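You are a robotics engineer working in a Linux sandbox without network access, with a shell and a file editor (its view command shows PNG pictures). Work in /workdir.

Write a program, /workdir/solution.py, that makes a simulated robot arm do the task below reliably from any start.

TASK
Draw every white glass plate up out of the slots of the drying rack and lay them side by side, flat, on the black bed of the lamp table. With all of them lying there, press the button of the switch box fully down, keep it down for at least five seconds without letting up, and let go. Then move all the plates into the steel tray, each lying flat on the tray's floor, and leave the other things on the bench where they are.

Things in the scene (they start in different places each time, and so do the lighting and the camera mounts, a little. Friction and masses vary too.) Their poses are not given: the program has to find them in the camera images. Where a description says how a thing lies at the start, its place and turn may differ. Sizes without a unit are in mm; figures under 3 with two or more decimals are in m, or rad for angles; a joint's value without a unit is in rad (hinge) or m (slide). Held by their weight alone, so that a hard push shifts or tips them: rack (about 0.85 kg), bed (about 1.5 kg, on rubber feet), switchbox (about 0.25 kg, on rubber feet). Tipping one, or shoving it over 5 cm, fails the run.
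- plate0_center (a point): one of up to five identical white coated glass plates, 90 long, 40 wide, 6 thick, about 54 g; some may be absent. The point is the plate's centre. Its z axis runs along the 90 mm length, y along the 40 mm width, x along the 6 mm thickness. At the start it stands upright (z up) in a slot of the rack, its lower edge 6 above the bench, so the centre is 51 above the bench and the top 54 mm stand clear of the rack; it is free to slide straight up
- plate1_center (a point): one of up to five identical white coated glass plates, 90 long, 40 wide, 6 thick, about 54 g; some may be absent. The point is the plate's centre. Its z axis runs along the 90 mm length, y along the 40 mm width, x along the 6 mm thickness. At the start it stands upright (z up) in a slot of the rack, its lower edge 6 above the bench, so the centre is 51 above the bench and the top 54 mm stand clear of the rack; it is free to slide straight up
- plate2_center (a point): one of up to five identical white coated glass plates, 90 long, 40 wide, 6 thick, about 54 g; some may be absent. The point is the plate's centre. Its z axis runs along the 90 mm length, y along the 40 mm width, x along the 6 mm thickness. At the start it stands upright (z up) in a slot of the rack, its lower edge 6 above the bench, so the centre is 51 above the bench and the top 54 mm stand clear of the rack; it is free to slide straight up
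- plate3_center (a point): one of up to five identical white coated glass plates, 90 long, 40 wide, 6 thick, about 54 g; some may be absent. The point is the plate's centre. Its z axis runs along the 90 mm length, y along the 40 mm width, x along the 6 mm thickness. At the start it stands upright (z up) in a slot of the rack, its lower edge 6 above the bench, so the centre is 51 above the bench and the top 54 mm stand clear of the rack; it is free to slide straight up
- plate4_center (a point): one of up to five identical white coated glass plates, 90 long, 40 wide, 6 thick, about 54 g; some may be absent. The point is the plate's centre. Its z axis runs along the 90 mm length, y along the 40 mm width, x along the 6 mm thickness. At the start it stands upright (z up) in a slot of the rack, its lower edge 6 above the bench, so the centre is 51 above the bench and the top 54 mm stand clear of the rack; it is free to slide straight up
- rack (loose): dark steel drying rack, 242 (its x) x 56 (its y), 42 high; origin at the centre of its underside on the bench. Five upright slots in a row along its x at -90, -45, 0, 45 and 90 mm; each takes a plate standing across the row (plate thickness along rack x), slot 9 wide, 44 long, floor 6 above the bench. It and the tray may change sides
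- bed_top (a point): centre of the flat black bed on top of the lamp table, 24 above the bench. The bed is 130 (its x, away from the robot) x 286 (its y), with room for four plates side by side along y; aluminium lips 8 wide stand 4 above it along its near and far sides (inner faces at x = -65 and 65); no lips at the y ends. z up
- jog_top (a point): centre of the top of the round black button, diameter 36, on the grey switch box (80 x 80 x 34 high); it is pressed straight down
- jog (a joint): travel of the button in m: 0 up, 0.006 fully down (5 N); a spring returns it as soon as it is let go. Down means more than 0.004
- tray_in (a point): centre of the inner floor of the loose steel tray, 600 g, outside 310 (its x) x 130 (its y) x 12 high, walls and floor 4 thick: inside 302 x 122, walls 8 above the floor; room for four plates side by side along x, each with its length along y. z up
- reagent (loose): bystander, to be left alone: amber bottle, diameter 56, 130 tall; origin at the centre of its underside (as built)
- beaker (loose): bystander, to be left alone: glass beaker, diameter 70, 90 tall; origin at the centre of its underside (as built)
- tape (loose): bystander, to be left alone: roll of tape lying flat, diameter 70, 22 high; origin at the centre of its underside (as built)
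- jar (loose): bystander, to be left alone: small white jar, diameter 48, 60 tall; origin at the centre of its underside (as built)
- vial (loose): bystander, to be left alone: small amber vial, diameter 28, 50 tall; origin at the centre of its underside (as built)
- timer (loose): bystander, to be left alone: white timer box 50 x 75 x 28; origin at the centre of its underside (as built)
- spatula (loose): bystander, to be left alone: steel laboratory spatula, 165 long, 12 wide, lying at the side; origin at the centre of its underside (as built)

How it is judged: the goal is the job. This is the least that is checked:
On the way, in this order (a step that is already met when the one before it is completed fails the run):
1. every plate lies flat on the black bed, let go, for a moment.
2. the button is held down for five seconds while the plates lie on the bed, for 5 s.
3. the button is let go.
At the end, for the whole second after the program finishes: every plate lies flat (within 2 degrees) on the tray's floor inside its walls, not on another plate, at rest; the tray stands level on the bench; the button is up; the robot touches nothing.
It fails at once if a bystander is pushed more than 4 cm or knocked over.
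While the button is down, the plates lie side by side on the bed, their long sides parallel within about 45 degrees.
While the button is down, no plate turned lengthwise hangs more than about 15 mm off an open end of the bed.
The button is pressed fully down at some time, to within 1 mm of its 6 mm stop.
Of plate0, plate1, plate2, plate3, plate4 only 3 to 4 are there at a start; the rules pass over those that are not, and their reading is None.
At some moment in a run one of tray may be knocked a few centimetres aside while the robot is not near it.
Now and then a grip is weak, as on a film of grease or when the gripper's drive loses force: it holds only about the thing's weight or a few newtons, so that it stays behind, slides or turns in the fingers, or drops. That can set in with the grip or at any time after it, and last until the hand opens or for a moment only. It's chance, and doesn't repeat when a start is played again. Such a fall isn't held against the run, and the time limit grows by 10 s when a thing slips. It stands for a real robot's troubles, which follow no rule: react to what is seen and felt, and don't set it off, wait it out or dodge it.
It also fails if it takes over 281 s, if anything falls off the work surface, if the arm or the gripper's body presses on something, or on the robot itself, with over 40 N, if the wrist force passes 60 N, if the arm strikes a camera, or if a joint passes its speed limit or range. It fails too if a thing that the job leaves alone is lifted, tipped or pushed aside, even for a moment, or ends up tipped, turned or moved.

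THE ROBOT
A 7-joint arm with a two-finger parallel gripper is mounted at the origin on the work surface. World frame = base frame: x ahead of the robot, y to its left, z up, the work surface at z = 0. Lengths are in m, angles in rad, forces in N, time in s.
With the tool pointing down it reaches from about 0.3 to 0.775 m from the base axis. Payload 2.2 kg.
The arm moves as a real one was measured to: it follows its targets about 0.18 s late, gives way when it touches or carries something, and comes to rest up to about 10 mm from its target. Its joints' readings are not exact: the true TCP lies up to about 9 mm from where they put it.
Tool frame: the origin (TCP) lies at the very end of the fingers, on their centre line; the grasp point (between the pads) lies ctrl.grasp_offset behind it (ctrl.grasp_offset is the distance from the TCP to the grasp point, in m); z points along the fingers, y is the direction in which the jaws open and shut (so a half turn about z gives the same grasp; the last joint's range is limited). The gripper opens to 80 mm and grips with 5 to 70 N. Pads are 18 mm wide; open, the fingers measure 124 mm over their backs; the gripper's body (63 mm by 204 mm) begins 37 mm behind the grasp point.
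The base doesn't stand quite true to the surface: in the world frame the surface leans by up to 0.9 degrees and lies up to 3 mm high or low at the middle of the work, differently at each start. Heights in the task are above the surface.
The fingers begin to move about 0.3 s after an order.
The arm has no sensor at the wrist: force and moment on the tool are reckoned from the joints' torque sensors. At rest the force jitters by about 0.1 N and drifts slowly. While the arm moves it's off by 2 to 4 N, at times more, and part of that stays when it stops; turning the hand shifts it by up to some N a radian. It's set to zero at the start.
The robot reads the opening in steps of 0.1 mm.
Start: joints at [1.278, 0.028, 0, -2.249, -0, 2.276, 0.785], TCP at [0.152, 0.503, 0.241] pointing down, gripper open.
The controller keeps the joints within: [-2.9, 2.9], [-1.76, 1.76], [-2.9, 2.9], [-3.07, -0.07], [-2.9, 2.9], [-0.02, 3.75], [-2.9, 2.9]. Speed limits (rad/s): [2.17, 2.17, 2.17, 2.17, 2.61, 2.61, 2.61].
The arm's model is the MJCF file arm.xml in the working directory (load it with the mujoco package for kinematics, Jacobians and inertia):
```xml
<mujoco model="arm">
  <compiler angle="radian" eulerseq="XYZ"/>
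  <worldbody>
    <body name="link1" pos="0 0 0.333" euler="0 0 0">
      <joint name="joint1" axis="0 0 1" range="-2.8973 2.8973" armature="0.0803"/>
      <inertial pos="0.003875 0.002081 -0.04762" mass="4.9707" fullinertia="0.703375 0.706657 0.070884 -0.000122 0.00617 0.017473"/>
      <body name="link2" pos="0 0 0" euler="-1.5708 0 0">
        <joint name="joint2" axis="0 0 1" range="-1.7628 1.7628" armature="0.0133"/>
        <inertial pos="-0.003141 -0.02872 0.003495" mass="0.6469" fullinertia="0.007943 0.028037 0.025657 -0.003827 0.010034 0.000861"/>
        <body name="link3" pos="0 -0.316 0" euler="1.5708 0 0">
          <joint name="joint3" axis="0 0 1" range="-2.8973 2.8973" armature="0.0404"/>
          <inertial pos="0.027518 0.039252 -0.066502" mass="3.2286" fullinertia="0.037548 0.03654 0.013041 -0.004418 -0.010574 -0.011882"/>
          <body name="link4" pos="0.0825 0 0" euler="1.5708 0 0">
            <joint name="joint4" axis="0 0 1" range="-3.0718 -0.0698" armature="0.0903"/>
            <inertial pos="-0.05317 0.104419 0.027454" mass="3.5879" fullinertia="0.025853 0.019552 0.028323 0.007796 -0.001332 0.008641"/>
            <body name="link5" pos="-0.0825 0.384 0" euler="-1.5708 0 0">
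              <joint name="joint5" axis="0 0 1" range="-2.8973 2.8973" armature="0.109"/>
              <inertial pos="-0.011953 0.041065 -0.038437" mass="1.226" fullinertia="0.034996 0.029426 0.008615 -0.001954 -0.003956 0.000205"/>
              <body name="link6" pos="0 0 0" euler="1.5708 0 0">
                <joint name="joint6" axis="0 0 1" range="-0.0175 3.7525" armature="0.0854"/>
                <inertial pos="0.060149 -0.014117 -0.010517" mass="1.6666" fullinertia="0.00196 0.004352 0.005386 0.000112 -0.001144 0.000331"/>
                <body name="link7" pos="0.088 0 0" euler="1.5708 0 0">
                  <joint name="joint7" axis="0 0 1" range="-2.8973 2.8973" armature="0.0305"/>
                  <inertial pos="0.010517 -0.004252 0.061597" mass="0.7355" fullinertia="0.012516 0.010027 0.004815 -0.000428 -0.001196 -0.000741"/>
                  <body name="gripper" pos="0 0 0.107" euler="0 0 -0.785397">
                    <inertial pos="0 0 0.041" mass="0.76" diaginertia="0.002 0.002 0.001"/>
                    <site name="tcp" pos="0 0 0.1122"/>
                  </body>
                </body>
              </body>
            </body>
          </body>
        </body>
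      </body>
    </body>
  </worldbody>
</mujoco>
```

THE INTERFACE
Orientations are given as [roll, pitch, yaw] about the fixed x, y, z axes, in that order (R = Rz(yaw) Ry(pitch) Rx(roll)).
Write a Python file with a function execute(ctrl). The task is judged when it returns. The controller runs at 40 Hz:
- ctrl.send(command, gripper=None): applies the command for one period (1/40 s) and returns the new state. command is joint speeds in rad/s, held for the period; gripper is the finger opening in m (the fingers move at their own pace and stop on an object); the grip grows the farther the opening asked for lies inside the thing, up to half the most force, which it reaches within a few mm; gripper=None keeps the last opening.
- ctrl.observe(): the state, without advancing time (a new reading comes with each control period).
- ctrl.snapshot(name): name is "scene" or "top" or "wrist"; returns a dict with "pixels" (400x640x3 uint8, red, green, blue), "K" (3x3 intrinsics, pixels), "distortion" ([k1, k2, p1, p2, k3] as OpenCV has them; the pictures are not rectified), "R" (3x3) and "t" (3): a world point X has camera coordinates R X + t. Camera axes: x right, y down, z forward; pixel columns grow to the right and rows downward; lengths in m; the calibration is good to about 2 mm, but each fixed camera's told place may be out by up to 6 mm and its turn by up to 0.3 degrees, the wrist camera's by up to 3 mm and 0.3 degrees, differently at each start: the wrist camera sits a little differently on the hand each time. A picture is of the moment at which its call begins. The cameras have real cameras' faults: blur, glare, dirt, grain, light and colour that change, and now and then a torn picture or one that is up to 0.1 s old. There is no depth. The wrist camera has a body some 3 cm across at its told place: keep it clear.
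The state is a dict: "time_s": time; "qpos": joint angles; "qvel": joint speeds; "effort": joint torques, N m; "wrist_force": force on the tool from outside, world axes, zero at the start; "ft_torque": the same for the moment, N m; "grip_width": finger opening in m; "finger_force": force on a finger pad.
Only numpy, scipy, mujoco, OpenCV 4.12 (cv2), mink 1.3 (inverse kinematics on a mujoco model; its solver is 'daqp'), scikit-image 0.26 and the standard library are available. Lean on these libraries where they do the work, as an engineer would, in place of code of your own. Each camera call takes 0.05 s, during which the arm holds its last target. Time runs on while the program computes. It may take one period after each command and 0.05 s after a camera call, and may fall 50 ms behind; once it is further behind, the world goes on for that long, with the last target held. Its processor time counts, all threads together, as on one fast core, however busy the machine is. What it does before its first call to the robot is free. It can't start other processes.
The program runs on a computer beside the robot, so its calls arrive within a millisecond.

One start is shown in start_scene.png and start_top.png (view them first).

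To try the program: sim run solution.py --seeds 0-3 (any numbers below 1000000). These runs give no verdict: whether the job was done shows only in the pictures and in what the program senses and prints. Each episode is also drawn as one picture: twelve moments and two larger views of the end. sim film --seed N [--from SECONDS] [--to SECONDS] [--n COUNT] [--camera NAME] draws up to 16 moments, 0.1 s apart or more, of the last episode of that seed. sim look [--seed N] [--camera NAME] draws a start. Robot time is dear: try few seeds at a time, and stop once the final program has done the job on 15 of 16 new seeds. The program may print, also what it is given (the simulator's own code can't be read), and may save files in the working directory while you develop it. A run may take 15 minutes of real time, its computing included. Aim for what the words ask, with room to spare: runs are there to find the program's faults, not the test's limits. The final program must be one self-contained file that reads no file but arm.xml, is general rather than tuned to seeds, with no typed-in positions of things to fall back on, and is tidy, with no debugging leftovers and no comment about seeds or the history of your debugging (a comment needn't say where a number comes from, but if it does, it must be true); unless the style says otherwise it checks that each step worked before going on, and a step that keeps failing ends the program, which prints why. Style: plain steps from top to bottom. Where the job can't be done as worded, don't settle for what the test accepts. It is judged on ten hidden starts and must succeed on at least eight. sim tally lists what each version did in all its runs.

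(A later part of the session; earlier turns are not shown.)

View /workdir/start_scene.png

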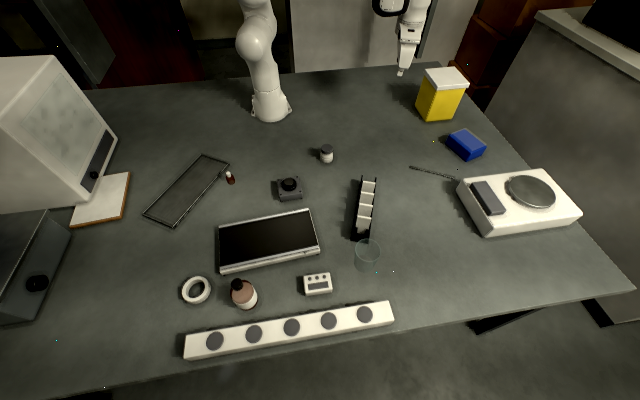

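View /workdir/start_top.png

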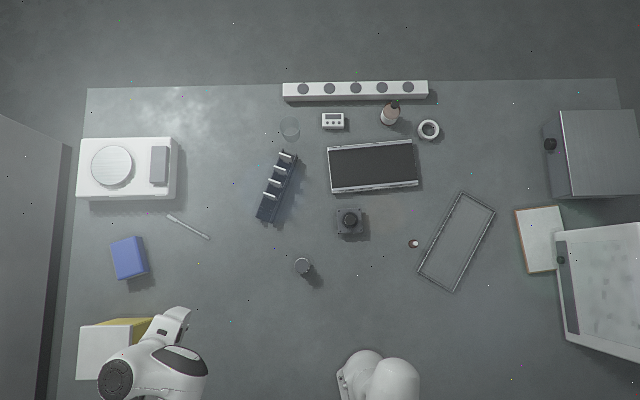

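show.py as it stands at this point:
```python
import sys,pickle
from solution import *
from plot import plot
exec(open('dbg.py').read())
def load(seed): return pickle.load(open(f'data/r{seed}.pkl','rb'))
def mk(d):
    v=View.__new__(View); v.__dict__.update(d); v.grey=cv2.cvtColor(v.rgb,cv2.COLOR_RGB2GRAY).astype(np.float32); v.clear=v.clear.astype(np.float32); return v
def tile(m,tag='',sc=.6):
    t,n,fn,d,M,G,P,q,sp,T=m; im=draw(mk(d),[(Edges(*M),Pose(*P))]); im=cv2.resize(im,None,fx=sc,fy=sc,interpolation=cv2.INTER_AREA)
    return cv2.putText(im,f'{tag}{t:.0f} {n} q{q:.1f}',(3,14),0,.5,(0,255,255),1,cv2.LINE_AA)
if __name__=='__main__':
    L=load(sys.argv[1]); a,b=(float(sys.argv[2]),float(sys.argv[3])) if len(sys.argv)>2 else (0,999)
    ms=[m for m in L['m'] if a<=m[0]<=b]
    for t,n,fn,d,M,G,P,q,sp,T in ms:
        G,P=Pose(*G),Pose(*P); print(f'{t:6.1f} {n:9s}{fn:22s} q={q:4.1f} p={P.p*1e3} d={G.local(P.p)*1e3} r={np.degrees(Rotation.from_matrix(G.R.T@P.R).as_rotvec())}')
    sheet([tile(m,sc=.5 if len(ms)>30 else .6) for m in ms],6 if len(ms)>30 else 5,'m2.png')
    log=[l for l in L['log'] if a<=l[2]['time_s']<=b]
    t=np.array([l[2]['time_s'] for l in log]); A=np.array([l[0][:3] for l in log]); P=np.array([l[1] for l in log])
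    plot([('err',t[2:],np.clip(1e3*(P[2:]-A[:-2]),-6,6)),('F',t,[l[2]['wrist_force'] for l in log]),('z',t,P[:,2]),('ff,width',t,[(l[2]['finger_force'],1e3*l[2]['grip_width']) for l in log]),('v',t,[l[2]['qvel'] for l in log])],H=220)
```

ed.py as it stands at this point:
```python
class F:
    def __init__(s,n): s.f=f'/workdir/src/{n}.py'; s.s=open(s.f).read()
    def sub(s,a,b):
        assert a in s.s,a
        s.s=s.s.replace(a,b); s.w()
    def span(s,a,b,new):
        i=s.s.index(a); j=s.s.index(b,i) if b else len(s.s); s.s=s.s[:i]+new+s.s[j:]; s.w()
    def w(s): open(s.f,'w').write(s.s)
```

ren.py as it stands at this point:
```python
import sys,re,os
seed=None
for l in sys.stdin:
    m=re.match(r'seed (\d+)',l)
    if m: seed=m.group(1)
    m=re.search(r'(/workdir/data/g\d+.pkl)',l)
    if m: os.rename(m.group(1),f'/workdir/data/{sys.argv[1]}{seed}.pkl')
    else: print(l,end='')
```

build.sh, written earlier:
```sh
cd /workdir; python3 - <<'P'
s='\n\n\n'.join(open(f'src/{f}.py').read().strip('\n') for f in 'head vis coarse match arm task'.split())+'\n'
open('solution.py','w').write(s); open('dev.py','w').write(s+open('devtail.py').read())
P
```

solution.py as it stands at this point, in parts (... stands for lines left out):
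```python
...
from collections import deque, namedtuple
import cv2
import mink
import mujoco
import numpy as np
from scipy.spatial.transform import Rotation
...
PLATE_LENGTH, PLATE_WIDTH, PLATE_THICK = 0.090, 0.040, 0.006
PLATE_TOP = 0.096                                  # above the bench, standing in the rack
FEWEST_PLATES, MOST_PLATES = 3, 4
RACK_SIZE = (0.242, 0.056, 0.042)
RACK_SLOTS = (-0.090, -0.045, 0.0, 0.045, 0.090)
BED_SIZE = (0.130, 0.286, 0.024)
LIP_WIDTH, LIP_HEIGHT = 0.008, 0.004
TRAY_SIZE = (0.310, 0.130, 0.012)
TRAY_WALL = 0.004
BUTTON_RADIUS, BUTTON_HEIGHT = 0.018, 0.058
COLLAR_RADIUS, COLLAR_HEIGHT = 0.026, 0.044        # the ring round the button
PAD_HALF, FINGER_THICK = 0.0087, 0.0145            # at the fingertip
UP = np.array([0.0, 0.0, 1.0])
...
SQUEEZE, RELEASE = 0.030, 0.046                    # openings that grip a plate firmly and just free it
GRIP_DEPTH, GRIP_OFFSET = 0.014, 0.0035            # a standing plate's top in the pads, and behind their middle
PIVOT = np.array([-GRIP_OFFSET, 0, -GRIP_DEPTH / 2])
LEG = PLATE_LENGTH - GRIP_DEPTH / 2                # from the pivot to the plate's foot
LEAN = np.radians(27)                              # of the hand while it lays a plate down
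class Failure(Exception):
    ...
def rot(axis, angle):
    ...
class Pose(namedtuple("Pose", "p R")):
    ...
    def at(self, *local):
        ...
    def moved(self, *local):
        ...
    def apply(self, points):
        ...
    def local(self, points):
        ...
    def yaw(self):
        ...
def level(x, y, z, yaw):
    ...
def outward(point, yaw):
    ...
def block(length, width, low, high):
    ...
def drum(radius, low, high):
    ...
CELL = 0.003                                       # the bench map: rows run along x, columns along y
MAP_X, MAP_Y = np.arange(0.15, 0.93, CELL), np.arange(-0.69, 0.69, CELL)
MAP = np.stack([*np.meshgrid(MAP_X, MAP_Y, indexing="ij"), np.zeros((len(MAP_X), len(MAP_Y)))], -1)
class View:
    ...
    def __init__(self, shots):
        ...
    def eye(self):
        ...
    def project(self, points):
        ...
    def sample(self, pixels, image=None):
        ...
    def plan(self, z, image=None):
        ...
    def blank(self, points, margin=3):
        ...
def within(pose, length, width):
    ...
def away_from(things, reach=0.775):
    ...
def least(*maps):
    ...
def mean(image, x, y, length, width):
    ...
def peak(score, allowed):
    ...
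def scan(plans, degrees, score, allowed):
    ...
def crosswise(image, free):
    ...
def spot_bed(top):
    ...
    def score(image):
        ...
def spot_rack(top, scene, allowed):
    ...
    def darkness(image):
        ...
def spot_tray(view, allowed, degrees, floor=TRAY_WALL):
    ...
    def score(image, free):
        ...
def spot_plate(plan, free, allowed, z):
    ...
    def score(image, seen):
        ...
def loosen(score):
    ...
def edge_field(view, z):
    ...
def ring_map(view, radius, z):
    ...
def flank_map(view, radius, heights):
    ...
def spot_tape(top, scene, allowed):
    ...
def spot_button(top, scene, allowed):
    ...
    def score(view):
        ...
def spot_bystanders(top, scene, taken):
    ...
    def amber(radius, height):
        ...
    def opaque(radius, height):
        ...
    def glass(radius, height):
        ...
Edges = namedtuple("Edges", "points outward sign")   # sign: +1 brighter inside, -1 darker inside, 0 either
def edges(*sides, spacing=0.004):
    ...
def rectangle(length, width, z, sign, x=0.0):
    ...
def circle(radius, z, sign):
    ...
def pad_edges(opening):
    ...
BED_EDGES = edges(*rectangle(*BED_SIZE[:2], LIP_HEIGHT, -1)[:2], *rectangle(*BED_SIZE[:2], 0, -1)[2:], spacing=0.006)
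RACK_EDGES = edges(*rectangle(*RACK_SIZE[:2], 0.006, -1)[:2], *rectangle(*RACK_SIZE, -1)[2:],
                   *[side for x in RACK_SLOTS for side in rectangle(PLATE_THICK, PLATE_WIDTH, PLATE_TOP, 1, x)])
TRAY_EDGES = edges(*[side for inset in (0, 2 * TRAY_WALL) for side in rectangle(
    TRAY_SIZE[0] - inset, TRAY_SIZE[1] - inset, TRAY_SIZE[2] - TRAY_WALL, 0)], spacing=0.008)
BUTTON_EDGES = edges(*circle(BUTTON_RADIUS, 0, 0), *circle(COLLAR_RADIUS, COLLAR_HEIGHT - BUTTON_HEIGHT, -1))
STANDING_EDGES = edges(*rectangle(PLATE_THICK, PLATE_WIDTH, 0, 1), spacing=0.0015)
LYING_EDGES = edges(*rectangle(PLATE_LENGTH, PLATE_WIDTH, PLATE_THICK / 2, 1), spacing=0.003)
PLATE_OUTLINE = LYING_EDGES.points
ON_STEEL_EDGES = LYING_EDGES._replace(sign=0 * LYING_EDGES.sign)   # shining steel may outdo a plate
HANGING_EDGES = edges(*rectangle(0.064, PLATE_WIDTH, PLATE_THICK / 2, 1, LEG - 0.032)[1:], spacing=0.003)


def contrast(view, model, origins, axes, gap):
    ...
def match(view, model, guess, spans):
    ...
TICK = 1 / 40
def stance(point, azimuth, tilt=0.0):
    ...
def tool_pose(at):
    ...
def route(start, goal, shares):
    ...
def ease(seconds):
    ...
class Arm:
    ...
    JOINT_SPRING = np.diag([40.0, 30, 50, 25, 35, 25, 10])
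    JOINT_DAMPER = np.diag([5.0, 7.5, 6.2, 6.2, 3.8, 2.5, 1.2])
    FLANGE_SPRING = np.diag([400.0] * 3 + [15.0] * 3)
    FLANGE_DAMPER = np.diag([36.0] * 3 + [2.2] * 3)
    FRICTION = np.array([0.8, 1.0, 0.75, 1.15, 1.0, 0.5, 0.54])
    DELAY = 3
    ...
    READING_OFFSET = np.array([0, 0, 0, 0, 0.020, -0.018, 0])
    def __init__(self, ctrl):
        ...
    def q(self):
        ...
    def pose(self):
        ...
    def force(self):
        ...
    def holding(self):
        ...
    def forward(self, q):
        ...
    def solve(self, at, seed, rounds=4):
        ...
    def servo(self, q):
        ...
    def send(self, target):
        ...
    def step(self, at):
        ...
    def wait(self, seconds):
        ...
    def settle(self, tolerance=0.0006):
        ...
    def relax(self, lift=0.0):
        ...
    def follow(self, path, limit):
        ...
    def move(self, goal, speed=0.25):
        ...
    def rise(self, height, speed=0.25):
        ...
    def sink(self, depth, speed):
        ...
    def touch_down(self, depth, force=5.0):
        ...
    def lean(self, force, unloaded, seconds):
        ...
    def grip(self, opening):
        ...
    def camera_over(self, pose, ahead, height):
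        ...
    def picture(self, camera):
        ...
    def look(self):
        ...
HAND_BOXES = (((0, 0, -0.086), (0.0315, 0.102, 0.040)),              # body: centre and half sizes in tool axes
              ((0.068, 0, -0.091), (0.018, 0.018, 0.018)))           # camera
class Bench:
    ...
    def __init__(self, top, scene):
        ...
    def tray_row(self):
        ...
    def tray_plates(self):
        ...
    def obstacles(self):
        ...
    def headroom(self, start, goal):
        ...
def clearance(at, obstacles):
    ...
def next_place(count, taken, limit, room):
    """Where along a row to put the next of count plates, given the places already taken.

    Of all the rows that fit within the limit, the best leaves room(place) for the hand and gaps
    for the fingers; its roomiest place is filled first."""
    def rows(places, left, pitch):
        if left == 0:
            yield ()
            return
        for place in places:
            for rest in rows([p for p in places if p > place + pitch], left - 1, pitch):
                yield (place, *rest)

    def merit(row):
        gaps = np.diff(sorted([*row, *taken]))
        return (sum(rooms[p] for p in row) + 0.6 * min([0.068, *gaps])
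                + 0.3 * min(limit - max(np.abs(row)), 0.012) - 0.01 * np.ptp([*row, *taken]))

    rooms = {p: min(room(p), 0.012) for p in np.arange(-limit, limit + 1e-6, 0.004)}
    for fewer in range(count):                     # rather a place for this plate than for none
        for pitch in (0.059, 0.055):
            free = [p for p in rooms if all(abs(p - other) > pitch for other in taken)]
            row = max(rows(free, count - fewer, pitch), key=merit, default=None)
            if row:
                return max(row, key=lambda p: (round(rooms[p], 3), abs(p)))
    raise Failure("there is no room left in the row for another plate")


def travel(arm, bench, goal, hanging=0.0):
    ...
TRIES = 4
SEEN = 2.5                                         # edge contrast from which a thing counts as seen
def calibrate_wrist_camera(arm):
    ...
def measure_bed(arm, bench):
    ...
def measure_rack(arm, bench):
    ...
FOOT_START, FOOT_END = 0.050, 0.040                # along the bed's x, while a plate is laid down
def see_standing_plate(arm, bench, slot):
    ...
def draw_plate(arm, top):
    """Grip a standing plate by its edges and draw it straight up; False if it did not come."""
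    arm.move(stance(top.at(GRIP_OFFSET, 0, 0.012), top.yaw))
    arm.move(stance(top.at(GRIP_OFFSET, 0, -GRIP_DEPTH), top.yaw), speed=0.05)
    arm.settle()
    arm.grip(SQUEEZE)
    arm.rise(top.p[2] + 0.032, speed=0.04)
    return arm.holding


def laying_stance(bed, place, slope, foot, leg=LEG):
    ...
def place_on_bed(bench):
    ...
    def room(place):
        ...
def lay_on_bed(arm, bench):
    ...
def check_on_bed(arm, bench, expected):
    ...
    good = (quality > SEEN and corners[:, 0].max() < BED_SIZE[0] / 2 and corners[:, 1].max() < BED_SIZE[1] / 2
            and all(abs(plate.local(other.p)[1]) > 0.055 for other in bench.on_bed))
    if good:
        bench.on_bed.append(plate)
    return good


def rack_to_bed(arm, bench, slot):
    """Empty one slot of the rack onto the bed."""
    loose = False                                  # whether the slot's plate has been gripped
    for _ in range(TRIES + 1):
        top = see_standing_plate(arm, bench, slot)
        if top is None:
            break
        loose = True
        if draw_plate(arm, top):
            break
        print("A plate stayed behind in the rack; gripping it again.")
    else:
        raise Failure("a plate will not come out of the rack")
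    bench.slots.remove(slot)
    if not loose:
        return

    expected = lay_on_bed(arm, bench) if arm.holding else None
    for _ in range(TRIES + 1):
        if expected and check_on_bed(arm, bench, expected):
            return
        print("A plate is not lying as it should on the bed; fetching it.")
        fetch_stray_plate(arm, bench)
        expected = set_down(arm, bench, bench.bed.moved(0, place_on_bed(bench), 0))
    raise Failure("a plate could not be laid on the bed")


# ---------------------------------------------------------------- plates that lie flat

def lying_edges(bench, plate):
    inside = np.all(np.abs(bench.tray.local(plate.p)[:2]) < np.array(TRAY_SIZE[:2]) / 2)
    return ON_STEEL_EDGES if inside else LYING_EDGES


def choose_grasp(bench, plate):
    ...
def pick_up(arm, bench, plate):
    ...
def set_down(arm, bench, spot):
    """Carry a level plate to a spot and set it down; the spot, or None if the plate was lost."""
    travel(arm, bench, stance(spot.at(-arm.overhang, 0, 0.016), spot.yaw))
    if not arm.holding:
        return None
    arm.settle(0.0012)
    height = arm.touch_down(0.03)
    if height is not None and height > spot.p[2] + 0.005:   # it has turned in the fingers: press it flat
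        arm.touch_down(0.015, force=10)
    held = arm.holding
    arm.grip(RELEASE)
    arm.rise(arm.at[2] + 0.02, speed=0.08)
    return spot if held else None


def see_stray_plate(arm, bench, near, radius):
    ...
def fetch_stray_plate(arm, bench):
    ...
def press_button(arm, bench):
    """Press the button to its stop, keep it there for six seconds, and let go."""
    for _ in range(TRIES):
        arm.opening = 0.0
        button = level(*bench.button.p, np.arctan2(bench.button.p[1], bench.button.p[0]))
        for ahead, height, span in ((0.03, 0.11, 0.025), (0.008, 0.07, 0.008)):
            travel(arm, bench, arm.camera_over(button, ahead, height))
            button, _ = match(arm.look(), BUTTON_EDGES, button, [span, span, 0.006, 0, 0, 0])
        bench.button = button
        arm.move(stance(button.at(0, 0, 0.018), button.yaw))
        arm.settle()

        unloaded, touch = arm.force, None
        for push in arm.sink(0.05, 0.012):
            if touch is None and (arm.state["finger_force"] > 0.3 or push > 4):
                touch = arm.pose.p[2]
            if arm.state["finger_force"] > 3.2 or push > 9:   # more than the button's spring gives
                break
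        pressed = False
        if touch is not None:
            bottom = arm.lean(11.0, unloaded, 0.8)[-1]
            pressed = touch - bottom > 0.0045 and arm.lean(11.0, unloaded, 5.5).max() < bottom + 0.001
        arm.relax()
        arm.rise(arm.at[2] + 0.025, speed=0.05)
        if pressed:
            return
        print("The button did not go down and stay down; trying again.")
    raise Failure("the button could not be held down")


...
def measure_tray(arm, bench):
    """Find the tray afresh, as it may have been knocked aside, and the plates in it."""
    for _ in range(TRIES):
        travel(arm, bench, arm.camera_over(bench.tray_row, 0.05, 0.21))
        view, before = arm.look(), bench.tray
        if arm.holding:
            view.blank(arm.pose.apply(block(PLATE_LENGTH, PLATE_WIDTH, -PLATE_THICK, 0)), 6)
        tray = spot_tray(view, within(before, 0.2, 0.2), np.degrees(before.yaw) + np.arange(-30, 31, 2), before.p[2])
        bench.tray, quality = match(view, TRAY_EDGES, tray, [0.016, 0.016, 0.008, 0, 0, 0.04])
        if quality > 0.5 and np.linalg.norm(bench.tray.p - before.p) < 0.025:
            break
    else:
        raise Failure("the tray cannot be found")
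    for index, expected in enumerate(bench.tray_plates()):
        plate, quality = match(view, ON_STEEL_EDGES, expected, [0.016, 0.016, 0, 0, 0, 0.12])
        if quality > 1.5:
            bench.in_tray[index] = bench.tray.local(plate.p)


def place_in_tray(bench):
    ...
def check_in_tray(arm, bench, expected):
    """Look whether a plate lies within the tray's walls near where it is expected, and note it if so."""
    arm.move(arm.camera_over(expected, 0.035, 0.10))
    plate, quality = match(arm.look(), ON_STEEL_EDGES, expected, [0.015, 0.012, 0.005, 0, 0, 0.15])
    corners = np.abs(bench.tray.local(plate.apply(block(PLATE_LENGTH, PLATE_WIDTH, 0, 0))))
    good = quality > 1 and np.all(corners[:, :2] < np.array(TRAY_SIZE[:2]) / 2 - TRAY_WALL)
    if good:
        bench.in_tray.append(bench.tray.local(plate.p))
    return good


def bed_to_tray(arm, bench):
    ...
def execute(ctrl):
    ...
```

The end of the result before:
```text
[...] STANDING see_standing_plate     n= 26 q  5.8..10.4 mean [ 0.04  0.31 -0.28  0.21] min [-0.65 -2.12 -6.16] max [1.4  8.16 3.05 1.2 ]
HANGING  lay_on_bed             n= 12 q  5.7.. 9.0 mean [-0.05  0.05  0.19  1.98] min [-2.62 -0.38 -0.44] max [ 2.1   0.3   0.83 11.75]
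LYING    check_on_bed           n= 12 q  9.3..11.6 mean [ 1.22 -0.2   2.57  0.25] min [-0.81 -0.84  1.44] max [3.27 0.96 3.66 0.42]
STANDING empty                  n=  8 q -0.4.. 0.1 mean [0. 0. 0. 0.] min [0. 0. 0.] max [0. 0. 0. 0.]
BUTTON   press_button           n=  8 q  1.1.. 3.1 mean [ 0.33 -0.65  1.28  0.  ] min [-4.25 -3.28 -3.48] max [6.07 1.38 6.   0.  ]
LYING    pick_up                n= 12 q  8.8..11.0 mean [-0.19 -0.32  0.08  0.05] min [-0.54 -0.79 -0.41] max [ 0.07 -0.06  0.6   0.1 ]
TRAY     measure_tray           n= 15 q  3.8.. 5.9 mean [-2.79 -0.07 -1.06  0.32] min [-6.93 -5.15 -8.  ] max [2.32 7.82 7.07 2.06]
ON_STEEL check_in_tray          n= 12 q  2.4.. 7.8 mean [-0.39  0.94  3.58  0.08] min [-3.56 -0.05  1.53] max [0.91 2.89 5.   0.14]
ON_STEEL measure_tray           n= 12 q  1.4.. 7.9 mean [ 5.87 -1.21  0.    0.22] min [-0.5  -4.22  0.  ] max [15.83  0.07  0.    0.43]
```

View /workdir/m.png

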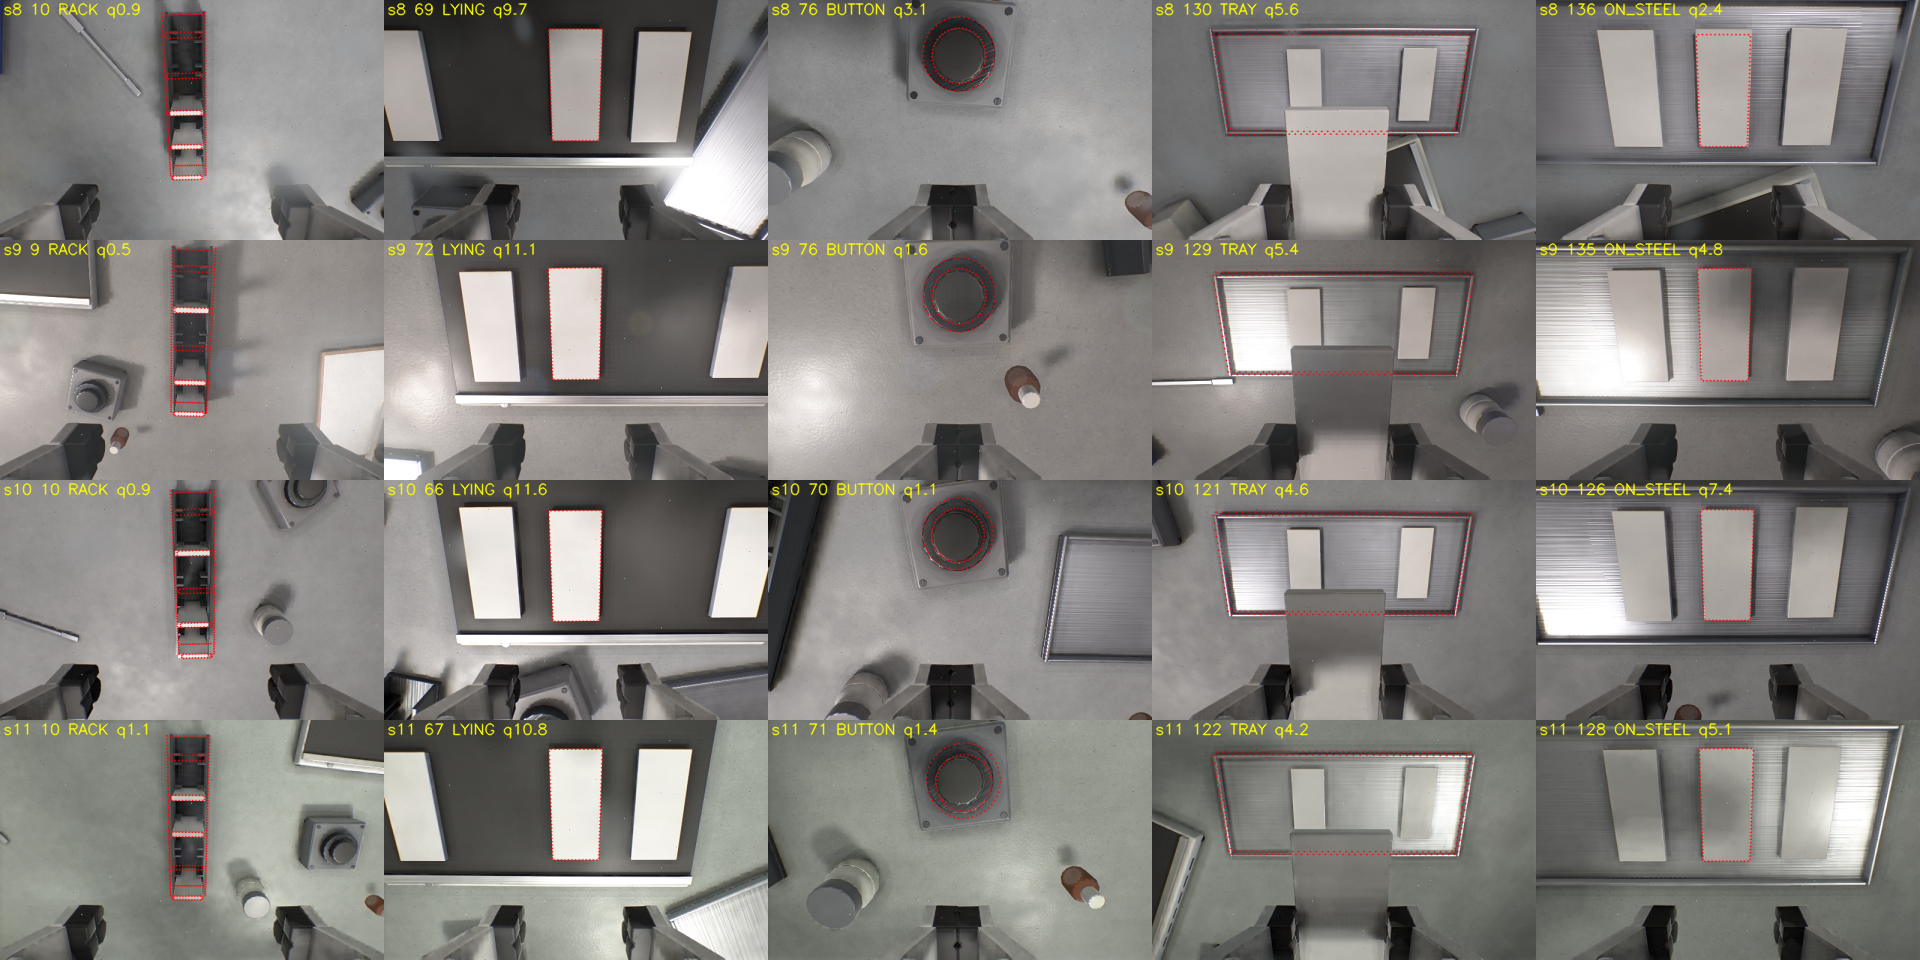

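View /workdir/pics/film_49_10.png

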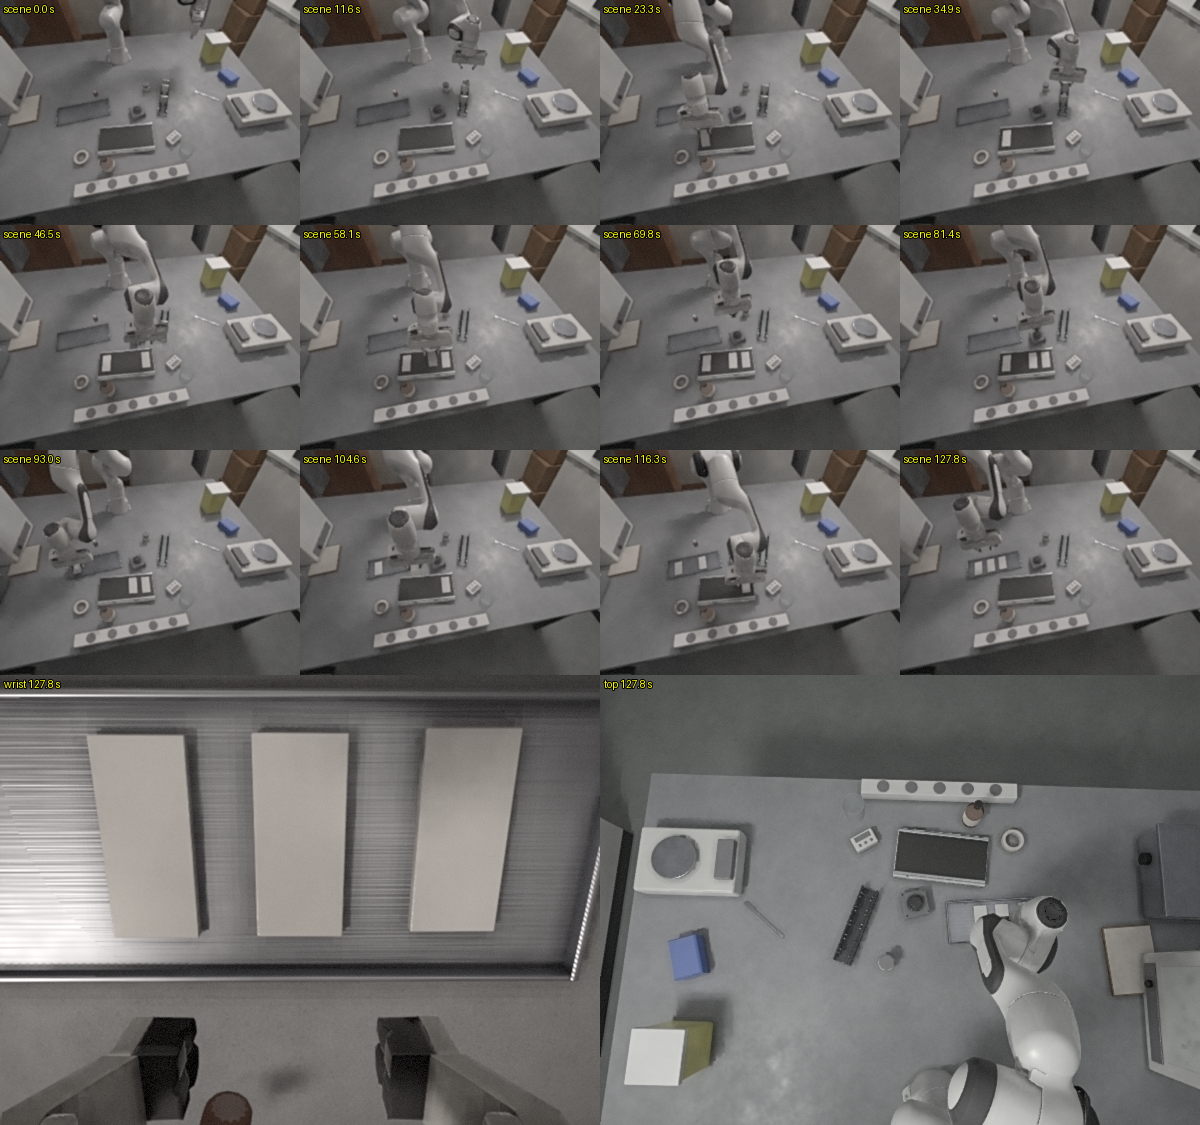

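```bash
cd /workdir; cat > weak.py <<'E'
from show import *
for seed in sys.argv[1:]:
    L=load(seed); t0=None; w=None; out=[]
    for at,p,s,op in L['log']:
        on=op==.03 and abs(s['grip_width']-.04)<.0012
        if on and t0 is None and s['finger_force']>.1: t0=s['time_s']
        if t0 and on and s['finger_force']<25 and w is None and s['time_s']>t0+.1: w=(s['time_s'],p[2],[]) 
        if w:
            w[2].append(s['finger_force'])
            if not on or s['finger_force']>30: out.append(f"t={w[0]:.1f} +{w[0]-t0:.1f}s z={w[1]:.3f} f={np.median(w[2]):.1f} for {s['time_s']-w[0]:.2f}s {'recovered' if on else 'lost' if op==.03 else 'opened'}"); w=None
        if not on: t0=None
    tr=[Pose(*m[6]).p for m in L['m'] if m[1]=='TRAY']
    print(seed,[o for o in out if not ('opened' in o and 'for 0.0' in o)],'tray jumps',[round(1e3*np.linalg.norm(Pose(*m[6]).p-Pose(*m[5]).p)) for m in L['m'] if m[1]=='TRAY'],np.round(1e3*np.linalg.norm(np.diff(tr,axis=0),axis=1)) if len(tr)>1 else '')
E
python3 weak.py 2 4 5 6 7 8 9 10 11
python3 - <<'E'
from ed import F
m=F('match')
m.sub("rectangle(PLATE_LENGTH, PLATE_WIDTH, PLATE_THICK / 2, 1)","rectangle(PLATE_LENGTH, PLATE_WIDTH, PLATE_THICK, 1)")
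t=F('task')
t.sub('''for the fingers; its roomiest place is filled first."""''','''for the fingers. It is filled without a break, starting at its roomier end."""''')
t.sub('''            if row:
                return max(row, key=lambda p: (round(rooms[p], 3), abs(p)))
''','''            if row and taken:
                return min(row, key=lambda p: np.abs(np.subtract(taken, p)).min())
            if row:
                return max(row[0], row[-1], key=room)
''')
t.sub("- 0.01 * np.ptp([*row, *taken]))","- 0.03 * np.ptp([*row, *taken]))")
t.span("def rack_to_bed","# ---------------------------------------------------------------- plates that lie",'''def rack_to_bed(arm, bench, slot):
    """Empty one slot of the rack onto the bed."""
    top = see_standing_plate(arm, bench, slot)
    bench.slots.remove(slot)
    if top is None:
        return
    for _ in range(TRIES + 1):
        if top:
            expected = lay_on_bed(arm, bench) if draw_plate(arm, top) else None
        else:
            fetch_stray_plate(arm, bench)
            expected = set_down(arm, bench, bench.bed.moved(0, place_on_bed(bench), 0))
        if expected and check_on_bed(arm, bench, expected):
            return
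        print("A plate slipped on its way to the bed; going back for it.")
        over_slot = np.linalg.norm(bench.rack.local(arm.last_held)[:2] - [slot, 0]) < 0.02
        top = see_standing_plate(arm, bench, slot) if over_slot else None
    raise Failure("a plate could not be laid on the bed")


''')
t.sub("    arm.settle()\n    arm.grip(SQUEEZE)\n    arm.rise(top","    arm.settle()\n    arm.last_held = top.p\n    arm.grip(SQUEEZE)\n    arm.rise(top")
t.sub("[0.016, 0.016, 0.008, 0, 0, 0.04])","[0.016, 0.016, 0.002 if bench.in_tray else 0.008, 0, 0, 0.04])")
t.sub("[0.016, 0.016, 0, 0, 0, 0.12]","[0, 0.016, 0, 0, 0, 0.12]")
t.sub("spot.at(-arm.overhang, 0, 0.016)","spot.at(-arm.overhang, 0, 0.02)"); t.sub("height = arm.touch_down(0.03)","height = arm.touch_down(0.035)")
t.sub("[0.015, 0.012, 0.005, 0, 0, 0.15]","[0.015, 0.012, 0.008, 0, 0, 0.15]")
t.sub("        bench.in_tray.append(bench.tray.local(plate.p))\n    return","        bench.tray = level(*bench.tray.p[:2], plate.p[2], bench.tray.yaw)\n        bench.in_tray.append(bench.tray.local(plate.p))\n    return")
E
cat > droptail.py <<'E'

# ---- development: open the hand on purpose to rehearse drops
_D=dict(n=0,t0=None,until=None,rng=None,due=None)
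_raw=None
def _hook(arm):
    D=_D; t=arm.state['time_s']
    if D['rng'] is None:
        D['rng']=np.random.default_rng(int(_t.time_ns()%1e6)); raw=arm.ctrl
        class C:
            observe=raw.observe; snapshot=raw.snapshot
            def send(s,c,gripper=None): return raw.send(c,gripper=0.0415 if D['until'] and gripper==SQUEEZE else gripper)
        arm.ctrl=C()
    if D['until'] and t>D['until']: D['until']=None
    if arm.holding and D['t0'] is None and not D['until']:
        D['t0']=t; D['n']+=1; D['due']=None
        if D['n']%2==1 and t<215: D['due']=t+(D['rng'].uniform(1.6,5.8) if arm.at[2]>.06 else D['rng'].uniform(1.0,6.0))
    if arm.opening!=SQUEEZE: D['t0']=None; D['due']=None
    if D['due'] and t>D['due']: D['due']=None; D['until']=t+0.5; print('induced drop',round(t-D['t0'],1),arm.pose.p.round(3))
_HOOK=_hook
E
sh build.sh; cat dev.py droptail.py > drop.py; sim run drop.py --seeds 12-15 | python3 ren.py r
```

```text
2 ['t=88.9 +0.2s z=0.027 f=1.7 for 0.25s lost'] tray jumps [7, 5, 6, 7] [5. 5. 4.]
4 [] tray jumps [] 
5 [] tray jumps [] 
6 ['t=14.6 +0.2s z=0.089 f=1.5 for 0.60s lost', 't=23.6 +3.2s z=0.205 f=8.7 for 0.10s recovered'] tray jumps [8, 2, 4, 1] [2. 0. 1.]
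7 ['t=35.2 +0.2s z=0.081 f=1.7 for 0.62s lost'] tray jumps [5, 7, 4, 4] [9. 4. 4.]
8 [] tray jumps [10, 3, 2, 4] [2. 0. 0.]
9 ['t=32.4 +0.2s z=0.087 f=6.2 for 0.60s lost', 't=38.5 +0.2s z=0.088 f=9.8 for 3.82s recovered'] tray jumps [7, 4, 1, 1] [4. 0. 0.]
10 [] tray jumps [12, 10, 6, 6] [8. 0. 0.]
11 [] tray jumps [8, 7, 6] [3. 0.]
seed 12: stopped at 0.12 s: the program stopped with an error, or used up its computing time (0.12 s)
  peaks (forces smoothed over 0.04 s; joint_speed as a share of its limit): {'wrist_N': 0.03, 'joint_speed': 0.0}
  printed:
    Traceback (most recent call last):
      File "/workdir/drop.py", line 1180, in execute
        try: _exec(ctrl)
             ~~~~~^^^^^^
      File "/workdir/drop.py", line 1136, in execute
        bench = Bench(arm.picture("top"), arm.picture("scene"))
                      ~~~~~~~~~~~^^^^^^^
      File "/workdir/drop.py", line 1175, in _p
        v=_pic(self,c)
      File "/workdir/drop.py", line 665, in picture
        view = View([self.ctrl.snapshot(camera) for _ in range(3)])
                     ~~~~~~~~~~~~~~~~~~^^^^^^^^
    TypeError: make.<locals>.drawn_camera() takes 1 positional argument but 2 were given
seed 13: stopped at 0.12 s: the program stopped with an error, or used up its computing time (0.12 s)
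  peaks (forces smoothed over 0.04 s; joint_speed as a share of its limit): {'wrist_N': 0.06, 'joint_speed': 0.0}
  printed:
    Traceback (most recent call last):
      File "/workdir/drop.py", line 1180, in execute
        try: _exec(ctrl)
             ~~~~~^^^^^^
      File "/workdir/drop.py", line 1136, in execute
        bench = Bench(arm.picture("top"), arm.picture("scene"))
                      ~~~~~~~~~~~^^^^^^^
      File "/workdir/drop.py", line 1175, in _p
        v=_pic(self,c)
      File "/workdir/drop.py", line 665, in picture
        view = View([self.ctrl.snapshot(camera) for _ in range(3)])
                     ~~~~~~~~~~~~~~~~~~^^^^^^^^
    TypeError: make.<locals>.drawn_camera() takes 1 positional argument but 2 were given
seed 14: stopped at 0.12 s: the program stopped with an error, or used up its computing time (0.12 s)
  peaks (forces smoothed over 0.04 s; joint_speed as a share of its limit): {'wrist_N': 0.04, 'joint_speed': 0.0}
  printed:
    Traceback (most recent call last):
      File "/workdir/drop.py", line 1180, in execute
        try: _exec(ctrl)
             ~~~~~^^^^^^
      File "/workdir/drop.py", line 1136, in execute
        bench = Bench(arm.picture("top"), arm.picture("scene"))
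                      ~~~~~~~~~~~^^^^^^^
      File "/workdir/drop.py", line 1175, in _p
        v=_pic(self,c)
      File "/workdir/drop.py", line 665, in picture
        view = View([self.ctrl.snapshot(camera) for _ in range(3)])
                     ~~~~~~~~~~~~~~~~~~^^^^^^^^
    TypeError: make.<locals>.drawn_camera() takes 1 positional argument but 2 were given
seed 15: stopped at 0.12 s: the program stopped with an error, or used up its computing time (0.12 s)
  peaks (forces smoothed over 0.04 s; joint_speed as a share of its limit): {'wrist_N': 0.03, 'joint_speed': 0.0}
  printed:
    Traceback (most recent call last):
      File "/workdir/drop.py", line 1180, in execute
        try: _exec(ctrl)
             ~~~~~^^^^^^
      File "/workdir/drop.py", line 1136, in execute
        bench = Bench(arm.picture("top"), arm.picture("scene"))
                      ~~~~~~~~~~~^^^^^^^
      File "/workdir/drop.py", line 1175, in _p
        v=_pic(self,c)
      File "/workdir/drop.py", line 665, in picture
        view = View([self.ctrl.snapshot(camera) for _ in range(3)])
                     ~~~~~~~~~~~~~~~~~~^^^^^^^^
    TypeError: make.<locals>.drawn_camera() takes 1 positional argument but 2 were given
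4 run
```

```bash
cd /workdir; sed -i 's/observe=raw.observe; snapshot=raw.snapshot/observe=staticmethod(raw.observe); snapshot=staticmethod(raw.snapshot)/' droptail.py; cat dev.py droptail.py > drop.py; wc -l solution.py; sim run drop.py --seeds 12-14 | python3 ren.py r
```

```text
1154 solution.py
seed 12: ran (53.62 s, 2.22 s of it while the program computed)
  peaks (forces smoothed over 0.04 s; joint_speed as a share of its limit): {'wrist_N': 22.96, 'joint_speed': 0.49}
  printed:
    [18.7] induced drop 4.0 [0.648 0.005 0.205]
    [20.4] A plate slipped on its way to the bed; going back for it.
    [43.4] induced drop 2.5 [ 0.552 -0.249  0.205]
    [46.0] A plate slipped on its way to the bed; going back for it.
    [52.3] Stopped: the hand ran into something at [ 0.585 -0.087  0.034].
seed 13: stopped at 34.79 s: the arm or the gripper's body pressed on something with over 40 N (gripper body/arm wrist3 on plate2_c0) (34.79 s, 2.47 s of it while the program computed)
  peaks (forces smoothed over 0.04 s; joint_speed as a share of its limit): {'wrist_N': 40.99, 'joint_speed': 0.71}
  printed:
    [17.5] induced drop 3.5 [ 0.433 -0.214  0.203]
    [20.8] A plate slipped on its way to the bed; going back for it.
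seed 14: ran (55.07 s, 3.32 s of it while the program computed)
  peaks (forces smoothed over 0.04 s; joint_speed as a share of its limit): {'wrist_N': 2.28, 'joint_speed': 0.47}
  printed:
    [16.9] induced drop 1.9 [ 0.445 -0.336  0.137]
    [21.5] A plate slipped on its way to the bed; going back for it.
    [53.5] Stopped: a plate that slipped could not be found and picked up again.
seed 12 drawn, picture: /workdir/pics/film_56_12.png
seed 13 drawn, picture: /workdir/pics/film_56_13.png
seed 14 drawn, picture: /workdir/pics/film_56_14.png
3 run
```

```bash
cd /workdir; python3 show.py 12 18 60; cp m2.png a.png; python3 show.py 14 16 60; cp m2.png b.png; python3 -c "
import cv2,numpy as np
a=[cv2.imread(f'pics/film_56_{s}.png')[-450:] for s in (12,13,14)]
cv2.imwrite('c.png',np.vstack(a)); cv2.imwrite('a.png',np.vstack([cv2.imread('a.png'),cv2.imread('b.png')]))"; sim film --seed 13 --from 17 --to 34.7 --n 16
```

View /workdir/a.png

View /workdir/c.png

```text
  22.5 LYING    see_stray_plate        q= 9.0 p=[570.94 185.99  36.24] d=[12.    0.55 17.43] r=[0.   0.   5.76]
  24.1 LYING    see_stray_plate        q= 9.5 p=[572.   186.5   35.02] d=[ 0.85  0.81 -1.22] r=[-5.51  2.88 -0.02]
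  25.8 LYING    pick_up                q= 5.3 p=[572.58 186.01  33.37] d=[ 0.71 -0.28 -1.65] r=[0.   0.   0.01]
  34.6 LYING    check_on_bed           q=11.5 p=[673.46 153.96  28.94] d=[-0.21  0.16 -1.87] r=[ 0.    0.   -0.03]
  37.0 STANDING see_standing_plate     q= 0.0 p=[ 513.26 -262.37   87.35] d=[  7.64 -10.61 -12.  ] r=[ 0.    0.   -0.69]
  37.9 STANDING see_standing_plate     q= 9.5 p=[ 549.76 -249.72  102.15] d=[ 0.01 -0.85  2.8 ] r=[0.   0.   0.08]
  38.6 STANDING see_standing_plate     q=10.2 p=[ 549.81 -249.69  102.91] d=[0.06 0.03 0.76] r=[ 0.    0.   -0.13]
  48.1 LYING    see_stray_plate        q= 8.7 p=[585.09 -85.72   4.57] d=[ -2.4   -1.84 -14.24] r=[ 0.    0.   -3.88]
  50.2 LYING    see_stray_plate        q= 7.8 p=[585.47 -86.61   5.3 ] d=[0.96 0.14 0.74] r=[1.46 0.67 0.21]
  51.9 LYING    pick_up                q= 6.9 p=[584.8  -86.71   5.19] d=[-0.07 -0.67 -0.11] r=[ 0.    0.   -0.02]
  24.9 STANDING see_standing_plate     q=-0.3 p=[ 436.52 -337.79   86.44] d=[ -4.97  -2.37 -12.  ] r=[0.   0.   1.01]
  26.3 LYING    see_stray_plate        q=-0.2 p=[ 439.82 -406.83   41.69] d=[ 5.42 11.54 24.86] r=[ 0.    0.   -8.59]
  34.8 LYING    see_stray_plate        q= 0.0 p=[ 450.81 -412.59   -7.75] d=[ -1.52   3.64 -24.58] r=[ 0.    0.   -3.66]
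  43.3 LYING    see_stray_plate        q=-0.2 p=[ 437.16 -407.57    8.98] d=[ 3.54  7.66 -7.85] r=[ 0.    0.   -8.59]
  50.5 LYING    see_stray_plate        q= 0.1 p=[600.34 224.22  35.48] d=[ 3.66 12.   18.65] r=[0.   0.   7.83]
picture: /workdir/pics/part_0_13.png
```

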